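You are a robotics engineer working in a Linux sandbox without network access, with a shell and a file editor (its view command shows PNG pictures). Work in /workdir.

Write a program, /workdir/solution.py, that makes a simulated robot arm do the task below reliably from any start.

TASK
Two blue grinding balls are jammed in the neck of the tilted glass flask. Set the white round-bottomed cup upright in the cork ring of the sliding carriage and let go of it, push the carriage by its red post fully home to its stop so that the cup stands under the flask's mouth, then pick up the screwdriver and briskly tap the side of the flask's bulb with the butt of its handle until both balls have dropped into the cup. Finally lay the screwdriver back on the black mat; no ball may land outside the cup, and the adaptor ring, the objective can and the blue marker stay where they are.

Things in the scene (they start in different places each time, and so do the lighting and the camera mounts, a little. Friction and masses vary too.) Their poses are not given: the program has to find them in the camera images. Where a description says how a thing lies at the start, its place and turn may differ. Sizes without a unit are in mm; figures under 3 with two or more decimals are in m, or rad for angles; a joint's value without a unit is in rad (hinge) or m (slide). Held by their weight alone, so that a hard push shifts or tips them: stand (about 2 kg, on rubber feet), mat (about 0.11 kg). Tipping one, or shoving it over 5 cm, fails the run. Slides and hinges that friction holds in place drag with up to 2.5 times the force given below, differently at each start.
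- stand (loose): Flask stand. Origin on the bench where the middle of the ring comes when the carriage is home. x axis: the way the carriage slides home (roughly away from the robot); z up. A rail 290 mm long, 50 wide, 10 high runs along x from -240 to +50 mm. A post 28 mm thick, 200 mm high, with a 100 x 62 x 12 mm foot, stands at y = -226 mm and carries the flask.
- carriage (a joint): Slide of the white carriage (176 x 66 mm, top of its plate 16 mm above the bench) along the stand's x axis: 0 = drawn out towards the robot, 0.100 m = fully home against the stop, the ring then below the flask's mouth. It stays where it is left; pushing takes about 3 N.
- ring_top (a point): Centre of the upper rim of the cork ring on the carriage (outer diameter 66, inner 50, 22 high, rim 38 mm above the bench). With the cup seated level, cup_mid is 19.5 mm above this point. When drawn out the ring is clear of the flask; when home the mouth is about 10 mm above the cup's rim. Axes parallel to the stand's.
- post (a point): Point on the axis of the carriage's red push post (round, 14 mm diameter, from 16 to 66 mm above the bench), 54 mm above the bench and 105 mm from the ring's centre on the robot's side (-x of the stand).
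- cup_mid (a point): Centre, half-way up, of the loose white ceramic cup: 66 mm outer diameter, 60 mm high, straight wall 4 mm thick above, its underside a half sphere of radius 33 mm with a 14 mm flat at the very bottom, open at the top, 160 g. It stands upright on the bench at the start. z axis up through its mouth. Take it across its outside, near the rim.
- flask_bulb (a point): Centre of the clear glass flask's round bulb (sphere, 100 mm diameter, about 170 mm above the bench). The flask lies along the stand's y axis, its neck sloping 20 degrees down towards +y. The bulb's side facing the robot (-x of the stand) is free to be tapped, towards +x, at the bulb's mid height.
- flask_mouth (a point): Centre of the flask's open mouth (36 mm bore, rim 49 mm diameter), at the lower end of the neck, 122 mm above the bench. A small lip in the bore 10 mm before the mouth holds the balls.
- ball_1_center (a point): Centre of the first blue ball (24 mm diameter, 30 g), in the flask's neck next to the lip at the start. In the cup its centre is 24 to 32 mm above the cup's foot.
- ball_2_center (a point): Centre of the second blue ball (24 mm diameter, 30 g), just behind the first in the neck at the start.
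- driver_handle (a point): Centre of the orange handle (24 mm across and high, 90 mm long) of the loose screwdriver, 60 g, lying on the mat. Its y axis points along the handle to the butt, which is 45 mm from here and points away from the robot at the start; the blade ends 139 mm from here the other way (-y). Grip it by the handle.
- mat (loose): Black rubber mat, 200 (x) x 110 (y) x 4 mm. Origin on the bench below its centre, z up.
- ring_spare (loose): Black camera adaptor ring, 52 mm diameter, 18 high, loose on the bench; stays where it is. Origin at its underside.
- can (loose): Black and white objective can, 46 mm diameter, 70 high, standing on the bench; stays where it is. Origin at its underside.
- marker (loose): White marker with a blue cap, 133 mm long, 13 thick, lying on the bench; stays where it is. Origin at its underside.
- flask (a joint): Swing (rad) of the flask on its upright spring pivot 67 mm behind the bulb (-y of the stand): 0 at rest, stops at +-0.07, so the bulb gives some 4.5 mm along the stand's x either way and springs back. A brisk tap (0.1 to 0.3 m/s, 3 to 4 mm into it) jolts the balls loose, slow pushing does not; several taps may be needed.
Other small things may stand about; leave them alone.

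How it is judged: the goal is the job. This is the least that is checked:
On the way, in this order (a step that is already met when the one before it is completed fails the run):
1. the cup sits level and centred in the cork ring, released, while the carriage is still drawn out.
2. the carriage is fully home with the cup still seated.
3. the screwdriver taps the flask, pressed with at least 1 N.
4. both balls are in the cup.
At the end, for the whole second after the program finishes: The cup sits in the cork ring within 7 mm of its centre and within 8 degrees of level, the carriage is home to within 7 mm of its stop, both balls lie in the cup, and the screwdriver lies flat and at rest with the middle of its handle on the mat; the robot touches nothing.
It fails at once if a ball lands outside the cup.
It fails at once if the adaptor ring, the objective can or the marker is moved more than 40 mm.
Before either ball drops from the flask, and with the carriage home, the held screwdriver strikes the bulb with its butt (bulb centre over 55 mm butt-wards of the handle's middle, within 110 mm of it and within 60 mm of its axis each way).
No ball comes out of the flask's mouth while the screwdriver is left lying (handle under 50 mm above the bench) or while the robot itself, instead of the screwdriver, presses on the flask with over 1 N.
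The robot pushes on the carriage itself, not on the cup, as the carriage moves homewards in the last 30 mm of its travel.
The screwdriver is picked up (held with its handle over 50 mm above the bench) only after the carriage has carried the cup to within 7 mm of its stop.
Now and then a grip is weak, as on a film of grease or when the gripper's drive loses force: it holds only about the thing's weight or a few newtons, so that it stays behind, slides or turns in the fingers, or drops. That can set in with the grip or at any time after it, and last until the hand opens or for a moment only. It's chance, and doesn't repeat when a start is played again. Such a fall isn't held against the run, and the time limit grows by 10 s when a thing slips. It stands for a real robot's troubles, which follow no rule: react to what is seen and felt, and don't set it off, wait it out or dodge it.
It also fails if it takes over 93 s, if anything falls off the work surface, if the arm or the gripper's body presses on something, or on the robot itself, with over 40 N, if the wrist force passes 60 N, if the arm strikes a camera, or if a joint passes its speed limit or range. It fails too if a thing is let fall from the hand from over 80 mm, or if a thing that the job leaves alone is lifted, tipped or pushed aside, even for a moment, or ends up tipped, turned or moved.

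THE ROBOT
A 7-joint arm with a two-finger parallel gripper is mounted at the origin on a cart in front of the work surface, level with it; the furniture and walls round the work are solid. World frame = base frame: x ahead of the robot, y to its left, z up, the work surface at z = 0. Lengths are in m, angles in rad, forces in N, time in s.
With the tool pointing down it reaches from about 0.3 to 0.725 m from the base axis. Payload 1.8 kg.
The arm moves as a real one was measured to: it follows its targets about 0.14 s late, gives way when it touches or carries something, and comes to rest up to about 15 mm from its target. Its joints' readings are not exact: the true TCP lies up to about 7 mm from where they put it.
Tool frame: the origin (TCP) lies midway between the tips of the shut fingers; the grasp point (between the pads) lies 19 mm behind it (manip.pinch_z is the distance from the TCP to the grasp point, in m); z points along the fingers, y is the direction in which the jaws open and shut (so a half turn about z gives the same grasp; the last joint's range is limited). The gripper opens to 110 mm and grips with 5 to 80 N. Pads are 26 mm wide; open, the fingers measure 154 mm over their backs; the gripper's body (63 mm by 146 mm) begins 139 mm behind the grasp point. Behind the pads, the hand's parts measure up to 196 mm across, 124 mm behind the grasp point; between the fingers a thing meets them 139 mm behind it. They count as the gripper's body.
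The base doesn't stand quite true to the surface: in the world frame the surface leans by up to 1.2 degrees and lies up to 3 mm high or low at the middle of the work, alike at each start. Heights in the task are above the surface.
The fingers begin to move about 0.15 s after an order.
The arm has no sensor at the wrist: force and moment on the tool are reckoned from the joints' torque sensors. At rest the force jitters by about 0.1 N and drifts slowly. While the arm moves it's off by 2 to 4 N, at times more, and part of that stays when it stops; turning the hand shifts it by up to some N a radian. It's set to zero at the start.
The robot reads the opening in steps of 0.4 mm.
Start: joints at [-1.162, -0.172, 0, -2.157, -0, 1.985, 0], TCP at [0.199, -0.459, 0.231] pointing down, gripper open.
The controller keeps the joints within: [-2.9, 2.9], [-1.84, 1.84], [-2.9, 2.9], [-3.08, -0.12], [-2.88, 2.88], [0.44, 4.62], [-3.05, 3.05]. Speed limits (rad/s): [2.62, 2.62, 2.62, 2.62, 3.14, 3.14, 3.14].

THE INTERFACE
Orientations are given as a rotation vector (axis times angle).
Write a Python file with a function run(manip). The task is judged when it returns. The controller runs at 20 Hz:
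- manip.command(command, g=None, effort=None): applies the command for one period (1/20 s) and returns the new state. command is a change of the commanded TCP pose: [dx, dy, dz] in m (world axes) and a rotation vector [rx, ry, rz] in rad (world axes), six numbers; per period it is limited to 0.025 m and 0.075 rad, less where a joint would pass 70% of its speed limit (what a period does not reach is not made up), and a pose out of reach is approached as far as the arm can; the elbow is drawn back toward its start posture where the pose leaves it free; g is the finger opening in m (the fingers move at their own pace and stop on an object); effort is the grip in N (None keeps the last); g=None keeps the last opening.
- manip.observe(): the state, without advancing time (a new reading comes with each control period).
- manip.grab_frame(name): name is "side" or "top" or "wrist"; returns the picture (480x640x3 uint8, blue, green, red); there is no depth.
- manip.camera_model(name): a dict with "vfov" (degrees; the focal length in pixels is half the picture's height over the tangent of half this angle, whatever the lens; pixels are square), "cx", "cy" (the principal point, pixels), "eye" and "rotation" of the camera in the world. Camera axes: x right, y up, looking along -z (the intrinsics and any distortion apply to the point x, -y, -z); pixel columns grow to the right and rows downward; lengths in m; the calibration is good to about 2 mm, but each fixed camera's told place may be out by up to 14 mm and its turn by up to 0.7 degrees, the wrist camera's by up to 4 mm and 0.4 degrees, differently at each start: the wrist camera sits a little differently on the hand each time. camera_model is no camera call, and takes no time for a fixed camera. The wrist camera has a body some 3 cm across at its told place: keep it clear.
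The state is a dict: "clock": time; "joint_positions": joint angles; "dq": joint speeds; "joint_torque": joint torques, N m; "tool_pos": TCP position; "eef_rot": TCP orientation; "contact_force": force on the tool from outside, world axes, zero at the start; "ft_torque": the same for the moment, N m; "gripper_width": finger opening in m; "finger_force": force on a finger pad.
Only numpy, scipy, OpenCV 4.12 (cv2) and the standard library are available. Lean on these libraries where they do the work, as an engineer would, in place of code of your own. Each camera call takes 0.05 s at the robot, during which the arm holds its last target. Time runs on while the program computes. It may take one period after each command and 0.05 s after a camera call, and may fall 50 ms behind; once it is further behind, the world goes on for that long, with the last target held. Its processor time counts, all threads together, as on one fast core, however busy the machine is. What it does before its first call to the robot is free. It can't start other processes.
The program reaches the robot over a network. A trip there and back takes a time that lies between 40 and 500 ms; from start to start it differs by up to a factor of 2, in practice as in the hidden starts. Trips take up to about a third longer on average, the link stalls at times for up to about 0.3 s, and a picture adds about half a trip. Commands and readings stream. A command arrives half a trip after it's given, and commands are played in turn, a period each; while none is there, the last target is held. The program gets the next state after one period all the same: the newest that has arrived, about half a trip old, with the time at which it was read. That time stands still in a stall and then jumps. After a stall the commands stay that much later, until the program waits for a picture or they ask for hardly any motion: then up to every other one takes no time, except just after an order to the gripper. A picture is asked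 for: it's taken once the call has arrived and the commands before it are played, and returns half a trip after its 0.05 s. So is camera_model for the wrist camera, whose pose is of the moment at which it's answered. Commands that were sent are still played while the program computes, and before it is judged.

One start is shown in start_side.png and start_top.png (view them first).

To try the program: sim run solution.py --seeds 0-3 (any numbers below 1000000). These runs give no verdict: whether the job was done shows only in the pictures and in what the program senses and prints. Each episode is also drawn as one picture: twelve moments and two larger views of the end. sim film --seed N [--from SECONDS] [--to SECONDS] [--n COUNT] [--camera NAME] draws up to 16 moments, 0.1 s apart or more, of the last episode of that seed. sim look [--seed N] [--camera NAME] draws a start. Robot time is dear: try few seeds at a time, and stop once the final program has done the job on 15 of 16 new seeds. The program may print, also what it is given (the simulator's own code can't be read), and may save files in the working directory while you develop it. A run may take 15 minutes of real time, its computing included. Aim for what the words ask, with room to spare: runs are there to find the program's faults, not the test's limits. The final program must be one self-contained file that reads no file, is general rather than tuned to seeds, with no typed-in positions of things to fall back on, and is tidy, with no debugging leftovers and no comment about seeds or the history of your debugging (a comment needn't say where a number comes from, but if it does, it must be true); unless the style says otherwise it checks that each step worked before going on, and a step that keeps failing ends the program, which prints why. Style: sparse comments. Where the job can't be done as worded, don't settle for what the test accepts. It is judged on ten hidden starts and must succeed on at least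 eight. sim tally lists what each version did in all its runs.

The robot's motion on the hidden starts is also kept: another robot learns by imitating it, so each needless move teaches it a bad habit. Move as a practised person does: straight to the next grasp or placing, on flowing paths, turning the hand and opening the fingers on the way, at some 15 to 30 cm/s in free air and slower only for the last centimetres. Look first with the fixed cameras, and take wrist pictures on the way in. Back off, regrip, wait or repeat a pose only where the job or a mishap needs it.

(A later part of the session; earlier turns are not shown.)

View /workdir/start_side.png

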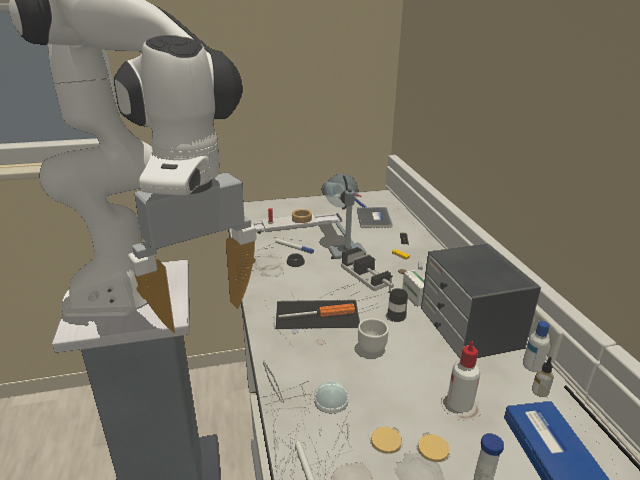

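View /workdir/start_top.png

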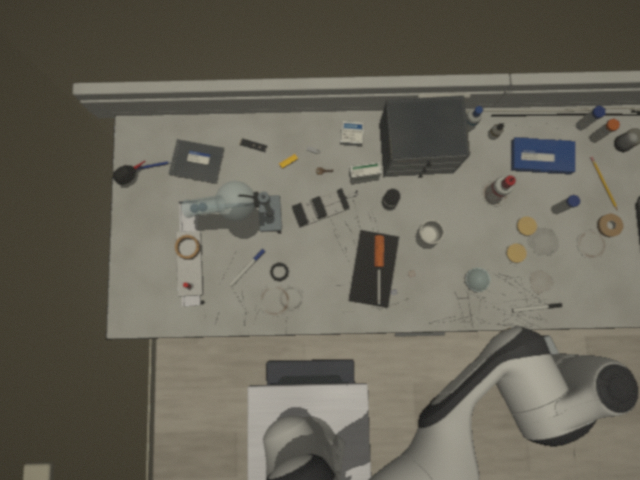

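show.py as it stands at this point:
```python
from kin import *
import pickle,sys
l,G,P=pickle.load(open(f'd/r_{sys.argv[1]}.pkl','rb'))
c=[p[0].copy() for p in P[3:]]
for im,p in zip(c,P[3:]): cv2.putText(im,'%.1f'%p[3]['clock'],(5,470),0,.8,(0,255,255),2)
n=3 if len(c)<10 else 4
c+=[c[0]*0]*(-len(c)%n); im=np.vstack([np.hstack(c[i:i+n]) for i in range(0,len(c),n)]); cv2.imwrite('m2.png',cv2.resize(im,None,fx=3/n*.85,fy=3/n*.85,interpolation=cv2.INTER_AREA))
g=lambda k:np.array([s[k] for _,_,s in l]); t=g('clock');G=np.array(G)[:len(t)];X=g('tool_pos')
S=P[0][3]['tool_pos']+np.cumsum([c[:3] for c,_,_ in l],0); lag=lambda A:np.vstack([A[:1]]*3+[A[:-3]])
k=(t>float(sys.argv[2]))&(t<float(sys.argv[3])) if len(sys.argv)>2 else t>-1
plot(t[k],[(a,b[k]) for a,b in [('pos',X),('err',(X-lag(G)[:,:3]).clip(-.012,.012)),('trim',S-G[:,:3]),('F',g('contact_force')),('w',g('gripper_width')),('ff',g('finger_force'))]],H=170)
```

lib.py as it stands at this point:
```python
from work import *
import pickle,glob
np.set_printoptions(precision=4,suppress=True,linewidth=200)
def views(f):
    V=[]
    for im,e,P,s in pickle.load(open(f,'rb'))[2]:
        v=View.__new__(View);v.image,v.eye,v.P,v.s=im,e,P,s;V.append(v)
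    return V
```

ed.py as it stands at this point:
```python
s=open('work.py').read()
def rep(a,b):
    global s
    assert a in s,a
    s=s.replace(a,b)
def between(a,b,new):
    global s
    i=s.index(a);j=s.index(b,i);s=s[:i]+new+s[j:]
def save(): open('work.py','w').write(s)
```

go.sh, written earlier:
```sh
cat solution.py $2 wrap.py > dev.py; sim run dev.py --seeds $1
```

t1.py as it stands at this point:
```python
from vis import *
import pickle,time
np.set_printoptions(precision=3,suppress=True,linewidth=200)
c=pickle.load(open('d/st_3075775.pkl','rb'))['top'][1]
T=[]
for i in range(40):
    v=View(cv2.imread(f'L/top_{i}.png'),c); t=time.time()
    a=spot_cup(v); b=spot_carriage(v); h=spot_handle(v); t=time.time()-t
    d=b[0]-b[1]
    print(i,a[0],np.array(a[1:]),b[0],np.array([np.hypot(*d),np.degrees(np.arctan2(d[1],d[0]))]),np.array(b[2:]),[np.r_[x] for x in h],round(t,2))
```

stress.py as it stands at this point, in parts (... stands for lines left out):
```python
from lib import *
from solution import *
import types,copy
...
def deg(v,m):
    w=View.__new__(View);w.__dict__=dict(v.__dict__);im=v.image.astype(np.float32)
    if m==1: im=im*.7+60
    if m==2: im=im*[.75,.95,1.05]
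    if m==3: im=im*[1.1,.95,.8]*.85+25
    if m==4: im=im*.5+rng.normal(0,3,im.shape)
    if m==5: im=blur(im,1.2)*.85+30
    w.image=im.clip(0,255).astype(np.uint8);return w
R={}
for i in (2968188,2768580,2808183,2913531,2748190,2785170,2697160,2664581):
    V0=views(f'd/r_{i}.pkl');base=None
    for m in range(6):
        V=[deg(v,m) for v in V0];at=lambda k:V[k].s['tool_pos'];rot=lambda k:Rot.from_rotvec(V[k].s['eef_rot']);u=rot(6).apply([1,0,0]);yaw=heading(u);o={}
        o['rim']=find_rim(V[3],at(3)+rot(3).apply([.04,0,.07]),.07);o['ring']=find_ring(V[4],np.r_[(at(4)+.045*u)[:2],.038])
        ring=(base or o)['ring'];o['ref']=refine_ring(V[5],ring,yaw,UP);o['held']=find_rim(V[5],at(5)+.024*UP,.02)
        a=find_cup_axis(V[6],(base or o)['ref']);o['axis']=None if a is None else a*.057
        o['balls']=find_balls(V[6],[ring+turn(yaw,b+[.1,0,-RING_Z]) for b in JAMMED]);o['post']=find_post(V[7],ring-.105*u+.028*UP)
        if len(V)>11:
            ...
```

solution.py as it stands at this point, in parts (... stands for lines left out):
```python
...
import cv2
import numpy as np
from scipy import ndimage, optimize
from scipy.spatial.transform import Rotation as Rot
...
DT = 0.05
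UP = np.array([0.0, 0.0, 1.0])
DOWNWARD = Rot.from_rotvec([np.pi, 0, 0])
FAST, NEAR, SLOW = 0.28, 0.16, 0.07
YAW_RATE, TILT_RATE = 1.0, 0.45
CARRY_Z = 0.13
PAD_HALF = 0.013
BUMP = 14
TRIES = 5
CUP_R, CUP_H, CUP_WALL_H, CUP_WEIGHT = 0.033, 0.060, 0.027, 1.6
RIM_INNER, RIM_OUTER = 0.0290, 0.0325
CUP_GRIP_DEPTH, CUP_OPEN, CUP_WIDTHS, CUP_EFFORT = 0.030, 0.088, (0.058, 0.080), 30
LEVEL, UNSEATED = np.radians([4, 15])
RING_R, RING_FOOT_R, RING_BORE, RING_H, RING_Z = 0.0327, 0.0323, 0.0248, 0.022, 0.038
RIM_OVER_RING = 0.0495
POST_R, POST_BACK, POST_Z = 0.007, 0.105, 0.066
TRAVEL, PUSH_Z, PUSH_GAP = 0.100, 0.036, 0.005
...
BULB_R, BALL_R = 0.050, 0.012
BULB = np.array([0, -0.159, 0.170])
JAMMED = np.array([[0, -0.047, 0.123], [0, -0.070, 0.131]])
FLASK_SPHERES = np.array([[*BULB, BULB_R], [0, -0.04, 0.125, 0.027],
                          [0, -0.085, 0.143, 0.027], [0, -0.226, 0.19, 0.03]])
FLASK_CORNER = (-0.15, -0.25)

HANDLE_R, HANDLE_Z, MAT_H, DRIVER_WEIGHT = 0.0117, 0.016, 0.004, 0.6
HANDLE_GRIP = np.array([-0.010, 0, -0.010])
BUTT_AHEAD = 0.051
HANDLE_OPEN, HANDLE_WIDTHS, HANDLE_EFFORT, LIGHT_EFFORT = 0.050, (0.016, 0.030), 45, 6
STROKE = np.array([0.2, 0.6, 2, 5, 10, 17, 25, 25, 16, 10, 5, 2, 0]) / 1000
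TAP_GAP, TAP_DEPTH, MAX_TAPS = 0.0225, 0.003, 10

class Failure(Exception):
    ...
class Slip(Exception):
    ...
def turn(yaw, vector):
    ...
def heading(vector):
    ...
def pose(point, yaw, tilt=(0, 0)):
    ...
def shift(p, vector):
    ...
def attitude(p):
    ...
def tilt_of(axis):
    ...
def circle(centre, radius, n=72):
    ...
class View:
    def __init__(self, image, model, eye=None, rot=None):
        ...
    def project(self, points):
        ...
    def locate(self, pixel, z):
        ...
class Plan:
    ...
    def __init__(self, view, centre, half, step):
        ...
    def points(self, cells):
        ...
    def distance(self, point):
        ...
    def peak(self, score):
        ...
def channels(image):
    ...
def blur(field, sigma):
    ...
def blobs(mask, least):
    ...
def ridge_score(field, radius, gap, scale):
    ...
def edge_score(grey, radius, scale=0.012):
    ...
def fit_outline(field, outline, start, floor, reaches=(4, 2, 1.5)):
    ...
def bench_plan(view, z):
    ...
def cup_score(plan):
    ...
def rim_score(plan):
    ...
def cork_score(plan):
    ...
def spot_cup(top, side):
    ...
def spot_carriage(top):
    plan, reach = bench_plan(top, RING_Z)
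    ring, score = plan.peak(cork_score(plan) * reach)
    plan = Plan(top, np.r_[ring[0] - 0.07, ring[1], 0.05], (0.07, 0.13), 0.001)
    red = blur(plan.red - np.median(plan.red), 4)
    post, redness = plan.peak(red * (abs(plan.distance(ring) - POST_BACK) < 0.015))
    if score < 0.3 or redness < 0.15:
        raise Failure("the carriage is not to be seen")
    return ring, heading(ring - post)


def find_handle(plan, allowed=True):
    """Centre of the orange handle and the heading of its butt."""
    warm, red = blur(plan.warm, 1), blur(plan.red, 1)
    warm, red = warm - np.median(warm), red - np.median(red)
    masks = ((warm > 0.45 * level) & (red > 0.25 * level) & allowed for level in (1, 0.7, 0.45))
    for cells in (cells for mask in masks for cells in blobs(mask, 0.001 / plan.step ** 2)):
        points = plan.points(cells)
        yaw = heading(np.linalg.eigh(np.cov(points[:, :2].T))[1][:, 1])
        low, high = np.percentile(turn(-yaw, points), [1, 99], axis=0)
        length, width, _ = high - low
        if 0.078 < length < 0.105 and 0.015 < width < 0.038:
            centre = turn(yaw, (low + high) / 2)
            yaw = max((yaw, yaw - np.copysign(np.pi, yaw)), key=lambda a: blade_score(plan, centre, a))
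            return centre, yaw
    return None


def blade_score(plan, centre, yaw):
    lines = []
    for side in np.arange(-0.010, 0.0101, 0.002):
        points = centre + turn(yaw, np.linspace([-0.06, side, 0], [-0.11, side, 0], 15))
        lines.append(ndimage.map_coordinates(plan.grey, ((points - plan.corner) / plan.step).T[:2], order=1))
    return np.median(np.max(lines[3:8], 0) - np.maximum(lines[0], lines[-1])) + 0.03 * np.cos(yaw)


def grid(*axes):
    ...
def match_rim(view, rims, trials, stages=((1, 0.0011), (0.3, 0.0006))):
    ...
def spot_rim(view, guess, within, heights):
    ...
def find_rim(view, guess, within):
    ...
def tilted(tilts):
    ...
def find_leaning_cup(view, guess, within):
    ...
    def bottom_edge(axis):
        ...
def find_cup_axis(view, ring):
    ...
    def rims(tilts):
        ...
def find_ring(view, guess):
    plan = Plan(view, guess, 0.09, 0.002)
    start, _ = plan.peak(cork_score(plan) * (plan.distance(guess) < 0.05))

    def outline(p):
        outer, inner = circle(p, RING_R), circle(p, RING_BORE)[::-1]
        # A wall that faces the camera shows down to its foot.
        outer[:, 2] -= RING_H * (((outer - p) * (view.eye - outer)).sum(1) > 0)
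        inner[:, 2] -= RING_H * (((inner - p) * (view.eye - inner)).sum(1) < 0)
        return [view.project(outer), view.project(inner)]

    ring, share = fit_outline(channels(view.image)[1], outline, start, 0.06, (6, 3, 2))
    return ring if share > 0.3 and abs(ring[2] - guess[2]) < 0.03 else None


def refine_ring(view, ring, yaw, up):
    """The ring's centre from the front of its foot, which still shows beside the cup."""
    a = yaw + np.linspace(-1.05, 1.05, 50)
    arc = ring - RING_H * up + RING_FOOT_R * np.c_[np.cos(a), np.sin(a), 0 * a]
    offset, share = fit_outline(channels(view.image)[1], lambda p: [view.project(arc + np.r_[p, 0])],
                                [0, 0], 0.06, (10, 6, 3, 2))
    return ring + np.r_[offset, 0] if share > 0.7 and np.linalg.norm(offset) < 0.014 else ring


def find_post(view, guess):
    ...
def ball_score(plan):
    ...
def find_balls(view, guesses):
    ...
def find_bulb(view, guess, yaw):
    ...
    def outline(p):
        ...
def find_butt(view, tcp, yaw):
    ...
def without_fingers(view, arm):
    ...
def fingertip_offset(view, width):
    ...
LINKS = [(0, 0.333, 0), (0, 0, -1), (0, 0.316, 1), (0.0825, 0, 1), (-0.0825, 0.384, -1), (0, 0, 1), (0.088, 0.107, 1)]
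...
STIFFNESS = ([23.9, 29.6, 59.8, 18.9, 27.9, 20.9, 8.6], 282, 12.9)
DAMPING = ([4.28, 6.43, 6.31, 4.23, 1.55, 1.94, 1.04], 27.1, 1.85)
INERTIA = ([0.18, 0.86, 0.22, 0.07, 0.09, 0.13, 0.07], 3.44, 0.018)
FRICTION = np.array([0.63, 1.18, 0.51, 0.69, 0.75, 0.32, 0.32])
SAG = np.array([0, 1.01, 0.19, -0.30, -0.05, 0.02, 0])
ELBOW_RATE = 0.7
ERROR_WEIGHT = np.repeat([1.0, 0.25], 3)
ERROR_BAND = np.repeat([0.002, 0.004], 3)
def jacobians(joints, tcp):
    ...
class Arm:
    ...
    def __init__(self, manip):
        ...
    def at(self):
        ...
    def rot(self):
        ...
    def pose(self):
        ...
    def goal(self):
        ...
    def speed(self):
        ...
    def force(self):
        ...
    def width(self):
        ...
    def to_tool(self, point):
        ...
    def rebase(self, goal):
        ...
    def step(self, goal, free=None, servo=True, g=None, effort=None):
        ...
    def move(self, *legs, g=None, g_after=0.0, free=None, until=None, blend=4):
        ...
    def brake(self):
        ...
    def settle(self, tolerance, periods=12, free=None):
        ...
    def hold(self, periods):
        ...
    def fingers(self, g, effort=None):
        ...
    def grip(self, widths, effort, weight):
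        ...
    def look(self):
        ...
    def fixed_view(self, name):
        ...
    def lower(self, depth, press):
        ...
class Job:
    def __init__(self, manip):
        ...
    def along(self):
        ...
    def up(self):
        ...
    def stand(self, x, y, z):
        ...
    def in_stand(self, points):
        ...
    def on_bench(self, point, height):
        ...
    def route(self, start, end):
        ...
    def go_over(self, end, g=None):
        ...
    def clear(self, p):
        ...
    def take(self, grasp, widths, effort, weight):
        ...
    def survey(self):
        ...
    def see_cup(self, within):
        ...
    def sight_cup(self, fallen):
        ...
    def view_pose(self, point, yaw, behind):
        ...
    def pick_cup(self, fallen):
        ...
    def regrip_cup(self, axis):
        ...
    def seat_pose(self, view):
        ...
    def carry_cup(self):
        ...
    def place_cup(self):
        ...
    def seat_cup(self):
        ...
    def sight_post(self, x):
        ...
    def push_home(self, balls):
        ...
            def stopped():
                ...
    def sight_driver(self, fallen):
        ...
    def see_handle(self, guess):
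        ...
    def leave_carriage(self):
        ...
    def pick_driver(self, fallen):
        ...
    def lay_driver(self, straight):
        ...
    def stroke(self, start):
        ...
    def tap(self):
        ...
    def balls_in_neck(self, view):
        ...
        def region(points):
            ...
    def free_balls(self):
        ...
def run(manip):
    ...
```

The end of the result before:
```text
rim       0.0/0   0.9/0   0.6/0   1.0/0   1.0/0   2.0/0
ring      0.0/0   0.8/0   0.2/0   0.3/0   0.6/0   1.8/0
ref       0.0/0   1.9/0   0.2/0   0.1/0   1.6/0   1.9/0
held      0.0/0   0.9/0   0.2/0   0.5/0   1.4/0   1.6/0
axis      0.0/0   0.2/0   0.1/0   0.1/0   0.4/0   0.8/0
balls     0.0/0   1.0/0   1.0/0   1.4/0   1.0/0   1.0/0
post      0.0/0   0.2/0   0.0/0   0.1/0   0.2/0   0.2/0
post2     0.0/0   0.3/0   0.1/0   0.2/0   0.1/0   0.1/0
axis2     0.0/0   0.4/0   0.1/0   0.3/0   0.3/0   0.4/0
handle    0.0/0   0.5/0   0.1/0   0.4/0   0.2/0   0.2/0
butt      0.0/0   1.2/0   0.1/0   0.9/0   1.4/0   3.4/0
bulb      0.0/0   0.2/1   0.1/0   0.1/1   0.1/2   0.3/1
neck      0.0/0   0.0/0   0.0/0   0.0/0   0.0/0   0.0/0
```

```bash
cd /workdir; sed -i 's/\[0, 0\], 0.06, (10/[0, 0], 0.03, (10/; s/outline, start, 0.06, (6/outline, start, 0.04, (6/' work.py; grep -v "# DBG" work.py > solution.py; cat >> stress.py <<'E'
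bad=0
for f in sorted(glob.glob('d/st_*'))+glob.glob('d/r_*'):
    if 'st_' in f: d=pickle.load(open(f,'rb'));T,S=View(*d['top']),View(*d['side'])
    else: T,S=views(f)[1:3]
    b=None
    for m in range(5):
        t,s=deg(T,m),deg(S,m);c=spot_cup(t,s);h=find_handle(*bench_plan(t,HANDLE_Z))
        try: r=spot_carriage(t)
        except Failure: r=None
        o=[c,r and np.r_[r[0],r[1]*.1],h and np.r_[h[0],h[1]*.1]];b=b or o
        e=[9 if x is None else np.linalg.norm(x-y) for x,y in zip(o,b)]
        if max(e)>.012: print(f,m,np.array(e))
E
python3 stress.py
```

```text
rim       0.0/0   0.9/0   0.6/0   1.0/0   1.0/0   2.0/0
ring      0.0/0   0.6/0   0.2/0   0.3/0   0.5/0   1.0/0
ref       0.0/0   1.9/0   0.2/0   0.1/0   1.6/0   1.9/0
held      0.0/0   0.9/0   0.2/0   0.5/0   1.4/0   1.6/0
axis      0.0/0   0.2/0   0.1/0   0.1/0   0.4/0   0.8/0
balls     0.0/0   1.0/0   1.0/0   1.4/0   1.0/0   1.0/0
post      0.0/0   0.2/0   0.0/0   0.1/0   0.2/0   0.2/0
post2     0.0/0   0.3/0   0.1/0   0.2/0   0.1/0   0.1/0
axis2     0.0/0   0.4/0   0.1/0   0.3/0   0.3/0   0.4/0
handle    0.0/0   0.5/0   0.1/0   0.4/0   0.2/0   0.2/0
butt      0.0/0   1.2/0   0.1/0   0.9/0   1.4/0   3.4/0
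bulb      0.0/0   0.2/1   0.1/0   0.1/1   0.1/2   0.3/1
neck      0.0/0   0.0/0   0.0/0   0.0/0   0.0/0   0.0/0
d/st_2871662.pkl 1 [0.    9.    0.001]
d/st_3075775.pkl 1 [0.     9.     0.0009]
d/r_3075775.pkl 1 [0.     9.     0.0006]
```

```bash
cd /workdir; sed -i 's/if score < 0.3 or redness < 0.15/if score < 0.15 or redness < 0.1/' work.py; grep -v "# DBG" work.py > solution.py; echo "print(np.array(list(R['ref'].values())))" >> stress.py; python3 stress.py | tail -n +14; sh go.sh 106 | grep -v "rim score"
```

```text
[[0.     0.     0.     0.     0.     0.     0.     0.    ]
 [0.0128 0.0219 1.9112 0.1057 0.0782 0.0566 1.64   0.1416]
 [0.0378 0.0027 0.1652 0.0125 0.01   0.0036 0.051  0.0308]
 [0.0246 0.0345 0.0551 0.0696 0.0401 0.0457 0.072  0.0381]
 [0.1153 0.2313 0.017  0.0928 0.0595 0.0619 1.64   0.1533]
 [0.2287 0.0875 1.9112 0.1508 0.2555 0.2072 0.2522 0.1577]]
seed 106: ran (34.58 s)
  peaks (forces smoothed over 0.04 s; joint_speed as a share of its limit): {'wrist_N': 9.41, 'joint_speed': 0.29}
  printed:
    cup [ 0.4962 -0.3062  0.063 ] [0. 0. 1.]
      held [-0.0007 -0.0004  0.025 ]
      ring offset [-0.0001  0.0001] 0.9
      held [-0.0009 -0.0003  0.0243]
    seat [0.528  0.3085 0.0487] [-0.0008 -0.0002 -0.0036 -0.003   0.     -0.0034]
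      ring offset [-0.0004  0.0005] 0.92
    axis [-0.0685 -0.0426  0.9967] 4.293846615035288
    the cup does not sit level in the ring
      ring offset [-0.0003 -0.0002] 0.94
      held [0.0011 0.     0.0292]
    seat [0.5273 0.3088 0.0487] [ 0.0006  0.0004 -0.0007 -0.0021 -0.0024 -0.0024]
      ring offset [0.0003 0.0003] 0.96
    axis [-0.0034 -0.0161  0.9999] 0.28117096648584633
      ball score 0.18
    travel 0.0861 left -0.0033 x 0.0036 axis [-0.0012 -0.0853  0.9964]
    blue 0.063 2348 1304
    butt [ 0.0511 -0.0006 -0.0056]
    bulb share 0.9166666666666666 [-0.0011 -0.0013  0.    ]
    gap 0.0225 depth None
    blue 0.063 0 1570
    butt [ 0.0511 -0.0005 -0.0048]
    laid [ 0.0004  0.0011 -0.    ]
    done: the flask is empty and the screwdriver is back on the mat
    id 2664581
seed 106 drawn, picture: /workdir/pics/film_70_106.png
1 run
```

```bash
cd /workdir; sed -i 's/if share > 0.7 and/if share > 0.5 and/' work.py; grep -v "# DBG" work.py > solution.py; md5sum solution.py; sim run solution.py --seeds 300-307 | grep -v "drawn\|printed"
```

```text
56c0bb3c4f2a257db9a4484bf4e6ec82  solution.py
seed 300: ran (29.87 s, 0.05 s of it while the program computed)
  peaks (forces smoothed over 0.04 s; joint_speed as a share of its limit): {'wrist_N': 7.75, 'joint_speed': 0.4}
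    done: the flask is empty and the screwdriver is back on the mat
seed 301: ran (33.45 s)
  peaks (forces smoothed over 0.04 s; joint_speed as a share of its limit): {'wrist_N': 9.19, 'joint_speed': 0.32}
    stopped: the screwdriver is not to be found
seed 302: ran (31.14 s, 0.05 s of it while the program computed)
  peaks (forces smoothed over 0.04 s; joint_speed as a share of its limit): {'wrist_N': 11.05, 'joint_speed': 0.33}
    done: the flask is empty and the screwdriver is back on the mat
seed 303: ran (29.44 s)
  peaks (forces smoothed over 0.04 s; joint_speed as a share of its limit): {'wrist_N': 8.32, 'joint_speed': 0.29}
    done: the flask is empty and the screwdriver is back on the mat
seed 304: ran (30.7 s, 0.05 s of it while the program computed)
  peaks (forces smoothed over 0.04 s; joint_speed as a share of its limit): {'wrist_N': 7.74, 'joint_speed': 0.31}
    done: the flask is empty and the screwdriver is back on the mat
seed 305: ran (30.47 s)
  peaks (forces smoothed over 0.04 s; joint_speed as a share of its limit): {'wrist_N': 9.85, 'joint_speed': 0.28}
    done: the flask is empty and the screwdriver is back on the mat
seed 306: ran (30.05 s)
  peaks (forces smoothed over 0.04 s; joint_speed as a share of its limit): {'wrist_N': 8.73, 'joint_speed': 0.29}
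    done: the flask is empty and the screwdriver is back on the mat
seed 307: ran (29.41 s)
  peaks (forces smoothed over 0.04 s; joint_speed as a share of its limit): {'wrist_N': 9.07, 'joint_speed': 0.27}
    done: the flask is empty and the screwdriver is back on the mat
8 run
```

```bash
cd /workdir; sh go.sh 301 | tee o.txt | tail -5; I=$(grep -o "id [0-9]*" o.txt | cut -c4-); python3 show.py $I; python3 - $I <<'E'
from lib import *
import sys,types
for f in [f'd/r_{sys.argv[1]}.pkl']+glob.glob('d/r_*'):
  V=[v for v in views(f)[3:] if abs(v.s['gripper_width']-.05)<.002]
  for v in V[:1]:
    s=v.s;v.image=without_fingers(v,types.SimpleNamespace(at=s['tool_pos'],rot=Rot.from_rotvec(s['eef_rot']),width=.05));p=Plan(v,s['tool_pos']+[.055,0,-.114],.17,.001)
    w,r=blur(p.warm,1),blur(p.red,1);w-=np.median(w);r-=np.median(r);o=[]
    for L in (1,.7,.45):
        for c in blobs((w>.45*L)&(r>.25*L),300)[:1]:
            P=p.points(c);y=heading(np.linalg.eigh(np.cov(P[:,:2].T))[1][:,1]);lo,hi=np.percentile(turn(-y,P),[1,99],axis=0);o+=list((hi-lo)[:2])
    print(f,np.array(o))
E
```

View /workdir/m2.png

```text
    travel 0.092 left -0.0023 x 0.0037 axis [-0.001  -0.1101  0.9939]
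    stopped: the screwdriver is not to be found
    id 2789276
seed 301 drawn, picture: /workdir/pics/film_79_301.png
1 run
d/r_2789276.pkl [0.0887 0.0385 0.0981 0.0485 0.1093 0.0592]
d/r_3018562.pkl [0.086  0.0237 0.0867 0.0246 0.0875 0.0256]
d/r_2808183.pkl [0.0859 0.0243 0.0872 0.0259 0.0911 0.049 ]
d/r_2906324.pkl [0.086  0.0233 0.0866 0.0238 0.0873 0.0249]
d/r_2697160.pkl [0.0862 0.0245 0.0871 0.0253 0.1027 0.0405]
d/r_2785170.pkl [0.0858 0.0232 0.0862 0.0237 0.087  0.0247]
d/r_3075775.pkl [0.085  0.023  0.087  0.0233 0.087  0.025 ]
d/r_2664581.pkl [0.0852 0.0236 0.0862 0.0249 0.0872 0.0263]
d/r_2823774.pkl [0.0862 0.0238 0.0869 0.0242 0.088  0.0251]
d/r_2748190.pkl [0.0861 0.0233 0.0865 0.024  0.0875 0.0249]
d/r_2913531.pkl [0.0854 0.0232 0.0859 0.0237 0.0868 0.0246]
d/r_2768580.pkl [0.086  0.0236 0.0861 0.0244 0.087  0.025 ]
d/r_2781620.pkl [0.0859 0.0235 0.0863 0.0242 0.087  0.0249]
d/r_2975053.pkl [0.0864 0.0263 0.0872 0.0466 0.0997 0.0697]
d/r_2789276.pkl [0.0887 0.0385 0.0981 0.0485 0.1093 0.0592]
d/r_2968188.pkl [0.0862 0.0237 0.0865 0.0241 0.0877 0.025 ]
d/r_3013649.pkl [0.087  0.0242 0.0881 0.0251 0.0943 0.0379]
d/r_2861544.pkl [0.086  0.026  0.0891 0.0411 0.1006 0.0625]
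d/r_3049801.pkl [0.086  0.024  0.086  0.024  0.087  0.0242]
```

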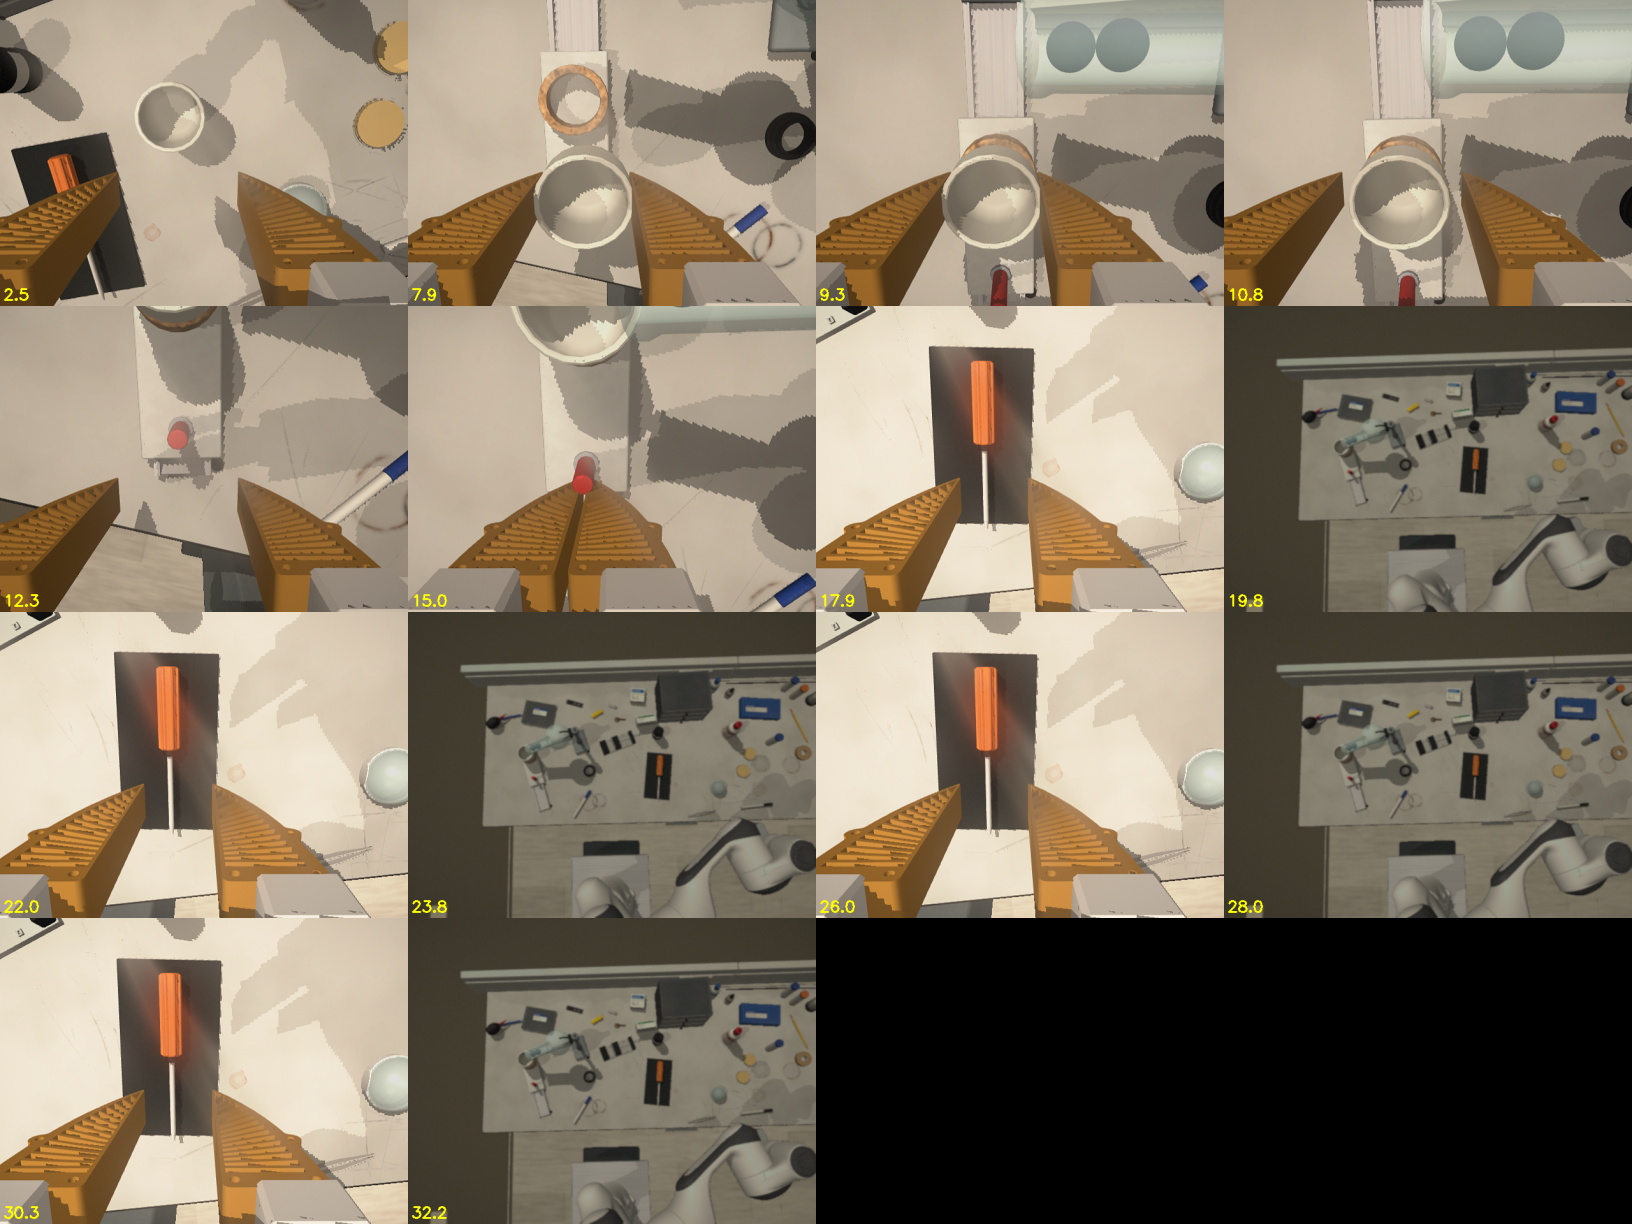

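```bash
cd /workdir; python3 - <<'E'
from ed import *
between("def find_handle","def blade_score",'''def find_handle(plan, allowed=True):
    """Centre of the orange handle and the heading of its butt."""
    warm, red = (blur(field, 1) - np.median(field) for field in (plan.warm, plan.red))
    found = []
    # Haze pales the handle and glare tints the mat, so the handle's size chooses the threshold.
    for level in (1.9, 1.6, 1.3, 1, 0.7, 0.45):
        for cells in blobs((warm > 0.45 * level) & (red > 0.25 * level) & allowed, 0.001 / plan.step ** 2):
            points = plan.points(cells)
            yaw = heading(np.linalg.eigh(np.cov(points[:, :2].T))[1][:, 1])
            low, high = np.percentile(turn(-yaw, points), [1, 99], axis=0)
            length, width, _ = high - low
            filled = len(cells) * plan.step ** 2 / length
            misfit = np.linalg.norm([length - HANDLE_ORANGE, width - 2 * HANDLE_R, filled - 2 * HANDLE_R])
            found.append((misfit, turn(yaw, (low + high) / 2), yaw))
    misfit, centre, yaw = min(found, key=lambda f: f[0], default=(np.inf, None, None))
    if misfit > 0.018:
        return None
    return centre, max((yaw, yaw - np.copysign(np.pi, yaw)), key=lambda a: blade_score(plan, centre, a))


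''')
rep("HANDLE_R, HANDLE_Z, MAT_H, DRIVER_WEIGHT = 0.0117,","HANDLE_ORANGE, HANDLE_R, HANDLE_Z, MAT_H, DRIVER_WEIGHT = 0.086, 0.0117,")
save()
E
grep -v "# DBG" work.py > solution.py; sed -i 's/    if m==5:/    if m==6: im=im*.7+.4*blur(im,14)\n    if m==5:/; s/for m in range(6)/for m in range(7)/; s/for m in range(5)/for m in (0,1,2,3,4,6)/; s/2664581)/2664581,2789276)/; s/if len(V)>11:/if len(V)==13:/' stress.py; sed -i '$d' stress.py; cat >> stress.py <<'E'
v0=views('d/r_2789276.pkl')[9]
for m in range(7):
    v=deg(v0,m);s=v.s;v.image=without_fingers(v,types.SimpleNamespace(at=s['tool_pos'],rot=Rot.from_rotvec(s['eef_rot']),width=.05));print(find_handle(Plan(v,s['tool_pos']+[.055,0,-.114],.17,.001)))
c=pickle.load(open('d/st_3075775.pkl','rb'))['top'][1]
for i in range(40):
    v=View(cv2.imread(f'L/top_{i}.png'),c);r,y=spot_carriage(v);h=find_handle(*bench_plan(v,HANDLE_Z))
    if h is None or abs(h[1])>.5 or abs(y)>.35 or not -.3<h[0][1]<-.05: print('BAD',i,r,y,h)
E
sed -i 's/2664581,2789276/2789276/' stress.py; python3 stress.py
```

```text
rim       0.0/0   0.9/0   0.2/0   1.0/0   1.0/0   2.0/0   0.9/0
ring      0.0/0   0.6/0   0.2/0   0.3/0   0.5/0   1.0/0   0.3/0
ref       0.0/0   3.9/0   0.2/0   0.1/0   1.6/0   3.7/0   0.3/0
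held      0.0/0   0.9/0   0.1/0   0.5/0   0.7/0   0.9/0   0.7/0
axis      0.0/0   0.2/0   0.1/0   0.1/0   0.4/0   0.4/0   0.3/0
balls     0.0/0   1.0/0   1.0/0   1.4/0   1.0/0   1.0/0   1.0/0
post      0.0/0   0.2/0   0.0/0   0.1/0   0.2/0   0.2/0   0.1/0
post2     0.0/0   0.3/0   0.1/0   0.2/0   0.1/0   0.1/0   0.1/0
axis2     0.0/0   0.4/0   0.1/0   0.3/0   0.3/0   0.4/0   0.5/0
handle    0.0/0   0.5/0   0.4/0   0.1/0   0.4/0   0.5/0   0.4/0
butt      0.0/0   0.9/0   0.1/0   0.9/0   1.3/0   3.4/0   1.3/0
bulb      0.0/0   0.2/1   0.1/0   0.1/1   0.1/2   0.3/1   0.1/1
neck      0.0/0   0.0/0   0.0/0   0.0/0   0.0/0   0.0/0   0.0/0
(array([ 0.5248, -0.2219,  0.0163]), np.float64(-0.10114147240145499))
(array([ 0.525 , -0.2218,  0.0163]), np.float64(-0.09433914821482592))
(array([ 0.5249, -0.2217,  0.0163]), np.float64(-0.1015675923732684))
(array([ 0.525 , -0.2216,  0.0163]), np.float64(-0.10257214139837689))
(array([ 0.5249, -0.2217,  0.0163]), np.float64(-0.10453193109803038))
(array([ 0.525 , -0.2216,  0.0163]), np.float64(-0.10509477403482981))
(array([ 0.5246, -0.2225,  0.0163]), np.float64(-0.10093318229271864))
```

```bash
cd /workdir; python3 - <<'E'
from ed import *
between("    offset, share = fit_outline(channels",'    print("  ring offset"','''    warm = channels(view.image)[1]
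    fits = [fit_outline(warm, lambda p: [view.project(arc + np.r_[p, 0])], [0, 0], 0.03, reaches)
            for reaches in ((4, 3, 2), (10, 6, 3, 2))]
    offset, share = fits[1] if fits[1][1] > fits[0][1] + 0.15 else fits[0]
''')
save()
E
grep -v "# DBG" work.py > solution.py; python3 stress.py | grep "^ref\|pkl\|BAD"; python3 - <<'E'
from lib import *
from solution import *
import time
for i in (2808183,2697160,2664581,2789276):
    V=views(f'd/r_{i}.pkl');u=Rot.from_rotvec(V[5].s['eef_rot']).apply([1,0,0]);r=find_ring(V[4],np.r_[V[5].s['tool_pos'][:2],.04]);t=time.time();r=refine_ring(V[5],r,heading(u),UP);t=time.time()-t
    print(round(t,3),np.array([1e3*np.linalg.norm(refine_ring(V[5],r+np.r_[d,0]/1e3,heading(u),UP)-r) for d in ((2,0),(-2,0),(0,3),(0,-3),(0,8),(0,-8),(5,0),(-5,0))]))
E
md5sum solution.py; sim run solution.py --seeds 301 | grep -v "drawn\|printed"
```

```text
ref       0.0/0   0.3/0   0.2/0   0.1/0   0.3/0   0.4/0   0.2/0
0.015 [0.1219 0.0189 0.1101 0.2195 0.018  0.0444 0.0046 0.0169]
0.014 [0.0384 0.0531 0.0318 0.0187 0.0431 0.0385 0.0119 0.0421]
0.01 [0.0039 0.0166 0.022  0.0185 0.0139 0.0423 0.0103 0.0347]
0.011 [0.0182 0.0396 0.0274 0.0279 0.0383 0.0342 0.0382 0.0239]
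92a8decdc619a05b6a6302a2726e3eb6  solution.py
seed 301: ran (30.69 s)
  peaks (forces smoothed over 0.04 s; joint_speed as a share of its limit): {'wrist_N': 11.04, 'joint_speed': 0.32}
    done: the flask is empty and the screwdriver is back on the mat
1 run
```

```bash
cd /workdir; sim run solution.py --seeds 400-407 | grep -v "drawn\|printed"
```

```text
seed 400: ran (30.61 s, 0.05 s of it while the program computed)
  peaks (forces smoothed over 0.04 s; joint_speed as a share of its limit): {'wrist_N': 8.22, 'joint_speed': 0.33}
    done: the flask is empty and the screwdriver is back on the mat
seed 401: ran (28.77 s, 0.06 s of it while the program computed)
  peaks (forces smoothed over 0.04 s; joint_speed as a share of its limit): {'wrist_N': 8.02, 'joint_speed': 0.29}
    done: the flask is empty and the screwdriver is back on the mat
seed 402: ran (31.37 s, 0.06 s of it while the program computed)
  peaks (forces smoothed over 0.04 s; joint_speed as a share of its limit): {'wrist_N': 7.72, 'joint_speed': 0.38}
    done: the flask is empty and the screwdriver is back on the mat
seed 403: ran (29.82 s, 0.05 s of it while the program computed)
  peaks (forces smoothed over 0.04 s; joint_speed as a share of its limit): {'wrist_N': 10.44, 'joint_speed': 0.29}
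    done: the flask is empty and the screwdriver is back on the mat
seed 404: ran (30.82 s, 0.05 s of it while the program computed)
  peaks (forces smoothed over 0.04 s; joint_speed as a share of its limit): {'wrist_N': 9.84, 'joint_speed': 0.42}
    done: the flask is empty and the screwdriver is back on the mat
seed 405: ran (28.86 s, 0.06 s of it while the program computed)
  peaks (forces smoothed over 0.04 s; joint_speed as a share of its limit): {'wrist_N': 7.21, 'joint_speed': 0.3}
    done: the flask is empty and the screwdriver is back on the mat
seed 406: ran (29.18 s, 0.06 s of it while the program computed)
  peaks (forces smoothed over 0.04 s; joint_speed as a share of its limit): {'wrist_N': 9.31, 'joint_speed': 0.27}
    done: the flask is empty and the screwdriver is back on the mat
seed 407: ran (31.02 s, 0.05 s of it while the program computed)
  peaks (forces smoothed over 0.04 s; joint_speed as a share of its limit): {'wrist_N': 11.34, 'joint_speed': 0.25}
    done: the flask is empty and the screwdriver is back on the mat
8 run
```

```bash
cd /workdir; sim run solution.py --seeds 408-415 | grep -v "drawn\|printed"; python3 - <<'E'
import cv2,glob,numpy as np
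C=[]
for s in range(400,416):
    im=cv2.imread(sorted(glob.glob(f'pics/film_*_{s}.png'))[-1])
    a=cv2.resize(im[820:990,730:930],None,fx=2.2,fy=2.2,interpolation=cv2.INTER_CUBIC);b=cv2.resize(im[675:,130:430],(150,225));a[-112:,-75:]=cv2.resize(b,(75,112));cv2.putText(a,str(s),(200,20),0,.7,(0,0,255),2);C.append(a)
cv2.imwrite('m.png',np.vstack([np.hstack(C[i:i+4]) for i in range(0,16,4)]))
E
```

View /workdir/m.png

```text
seed 408: ran (33.72 s, 0.05 s of it while the program computed)
  peaks (forces smoothed over 0.04 s; joint_speed as a share of its limit): {'wrist_N': 8.03, 'joint_speed': 0.28}
    the screwdriver slipped from the fingers
    done: the flask is empty and the screwdriver is back on the mat
seed 409: ran (30.33 s, 0.05 s of it while the program computed)
  peaks (forces smoothed over 0.04 s; joint_speed as a share of its limit): {'wrist_N': 7.04, 'joint_speed': 0.27}
    done: the flask is empty and the screwdriver is back on the mat
seed 410: ran (29.3 s, 0.05 s of it while the program computed)
  peaks (forces smoothed over 0.04 s; joint_speed as a share of its limit): {'wrist_N': 8.96, 'joint_speed': 0.39}
    done: the flask is empty and the screwdriver is back on the mat
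seed 411: ran (31.5 s, 0.05 s of it while the program computed)
  peaks (forces smoothed over 0.04 s; joint_speed as a share of its limit): {'wrist_N': 6.95, 'joint_speed': 0.36}
    done: the flask is empty and the screwdriver is back on the mat
seed 412: ran (32.2 s, 0.06 s of it while the program computed)
  peaks (forces smoothed over 0.04 s; joint_speed as a share of its limit): {'wrist_N': 9.26, 'joint_speed': 0.36}
    done: the flask is empty and the screwdriver is back on the mat
seed 413: ran (28.76 s)
  peaks (forces smoothed over 0.04 s; joint_speed as a share of its limit): {'wrist_N': 8.17, 'joint_speed': 0.36}
    done: the flask is empty and the screwdriver is back on the mat
seed 414: ran (30.52 s, 0.05 s of it while the program computed)
  peaks (forces smoothed over 0.04 s; joint_speed as a share of its limit): {'wrist_N': 9.51, 'joint_speed': 0.3}
    done: the flask is empty and the screwdriver is back on the mat
seed 415: ran (29.08 s)
  peaks (forces smoothed over 0.04 s; joint_speed as a share of its limit): {'wrist_N': 9.14, 'joint_speed': 0.35}
    done: the flask is empty and the screwdriver is back on the mat
8 run
```

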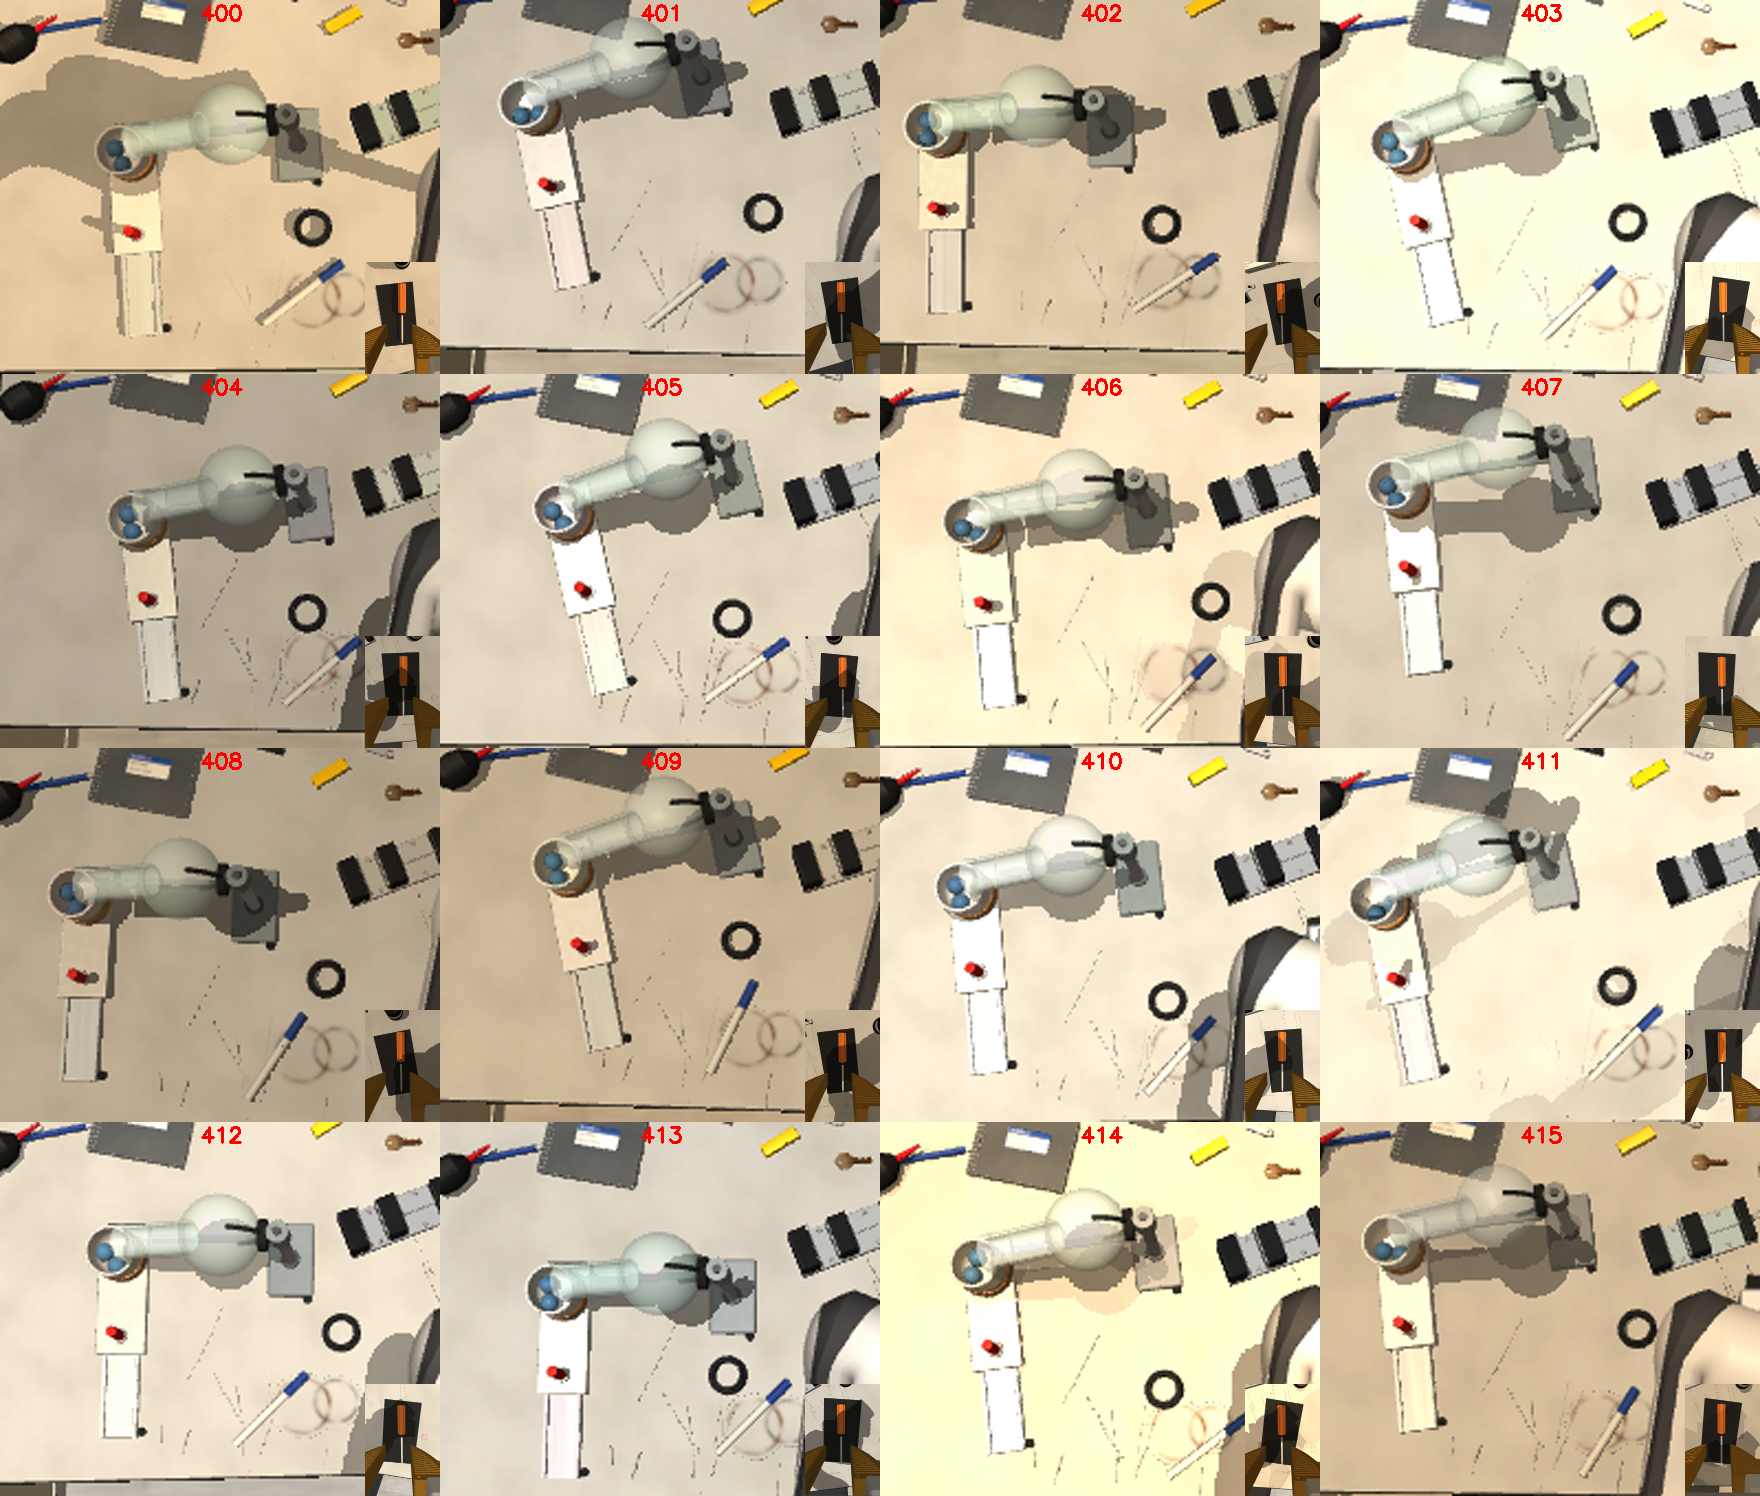

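```bash
cd /workdir; sim film --seed 408 --from 18 --to 30 --n 16 --camera wrist > o.txt; cp $(grep -o '/workdir.*png' o.txt) m.png; md5sum solution.py; grep -nEi "dbg|seed|open\(|pickle" solution.py; sim tally | tail -12
```

View /workdir/m.png

```text
92a8decdc619a05b6a6302a2726e3eb6  solution.py
version 9, dev.py: 3 runs, on seeds 3-5; peak wrist force 19 N, highest fall 125 mm, largest shift of a thing to be left alone 30 mm
version 10, dev.py: 6 runs, on seeds 7-12; peak wrist force 12 N, highest fall 67 mm, largest shift of a thing to be left alone 0 mm
version 11, dev.py: 4 runs, on seeds 13-16; peak wrist force 8 N, highest fall 47 mm, largest shift of a thing to be left alone 0 mm
version 12, dev.py: 3 runs, on seeds 13-15; peak wrist force 8 N, highest fall 48 mm, largest shift of a thing to be left alone 0 mm
version 13, solution.py: 11 runs, on seeds 100-110; peak wrist force 12 N, highest fall 72 mm, largest shift of a thing to be left alone 0 mm
version 14, dev.py: 1 runs, on seeds 106; peak wrist force 4 N, highest fall 0 mm, largest shift of a thing to be left alone 0 mm
version 15, dev.py: 1 runs, on seeds 106; peak wrist force 8 N, highest fall 0 mm, largest shift of a thing to be left alone 0 mm
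version 16, solution.py: 8 runs, on seeds 200-207; peak wrist force 11 N, highest fall 60 mm, largest shift of a thing to be left alone 0 mm
version 17, dev.py: 1 runs, on seeds 106; peak wrist force 9 N, highest fall 50 mm, largest shift of a thing to be left alone 0 mm
version 18, solution.py: 8 runs, on seeds 300-307; peak wrist force 11 N, highest fall 70 mm, largest shift of a thing to be left alone 0 mm
version 19, dev.py: 1 runs, on seeds 301; peak wrist force 10 N, highest fall 0 mm, largest shift of a thing to be left alone 0 mm
version 20, solution.py as it stands: 17 runs, on seeds 301,400-415; peak wrist force 11 N, highest fall 69 mm, largest shift of a thing to be left alone 0 mm
```

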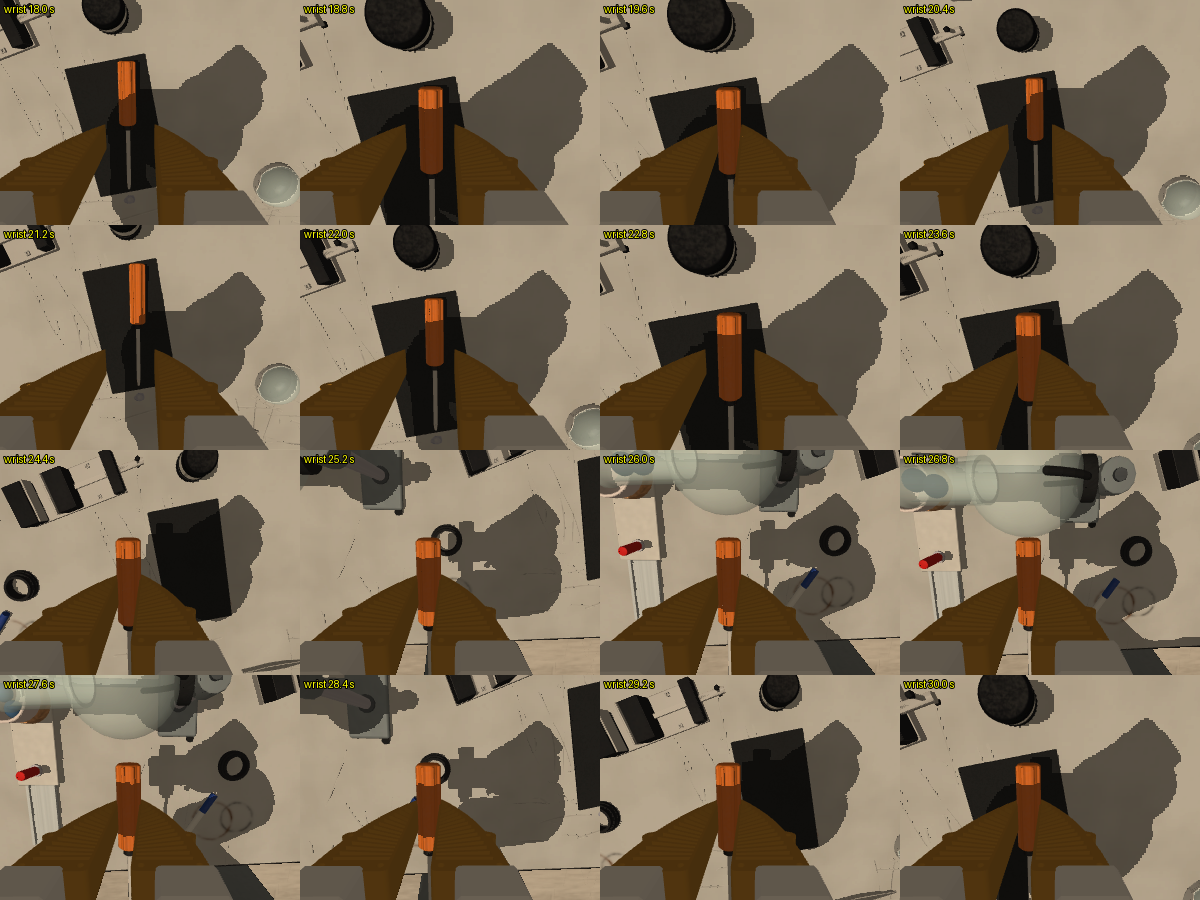

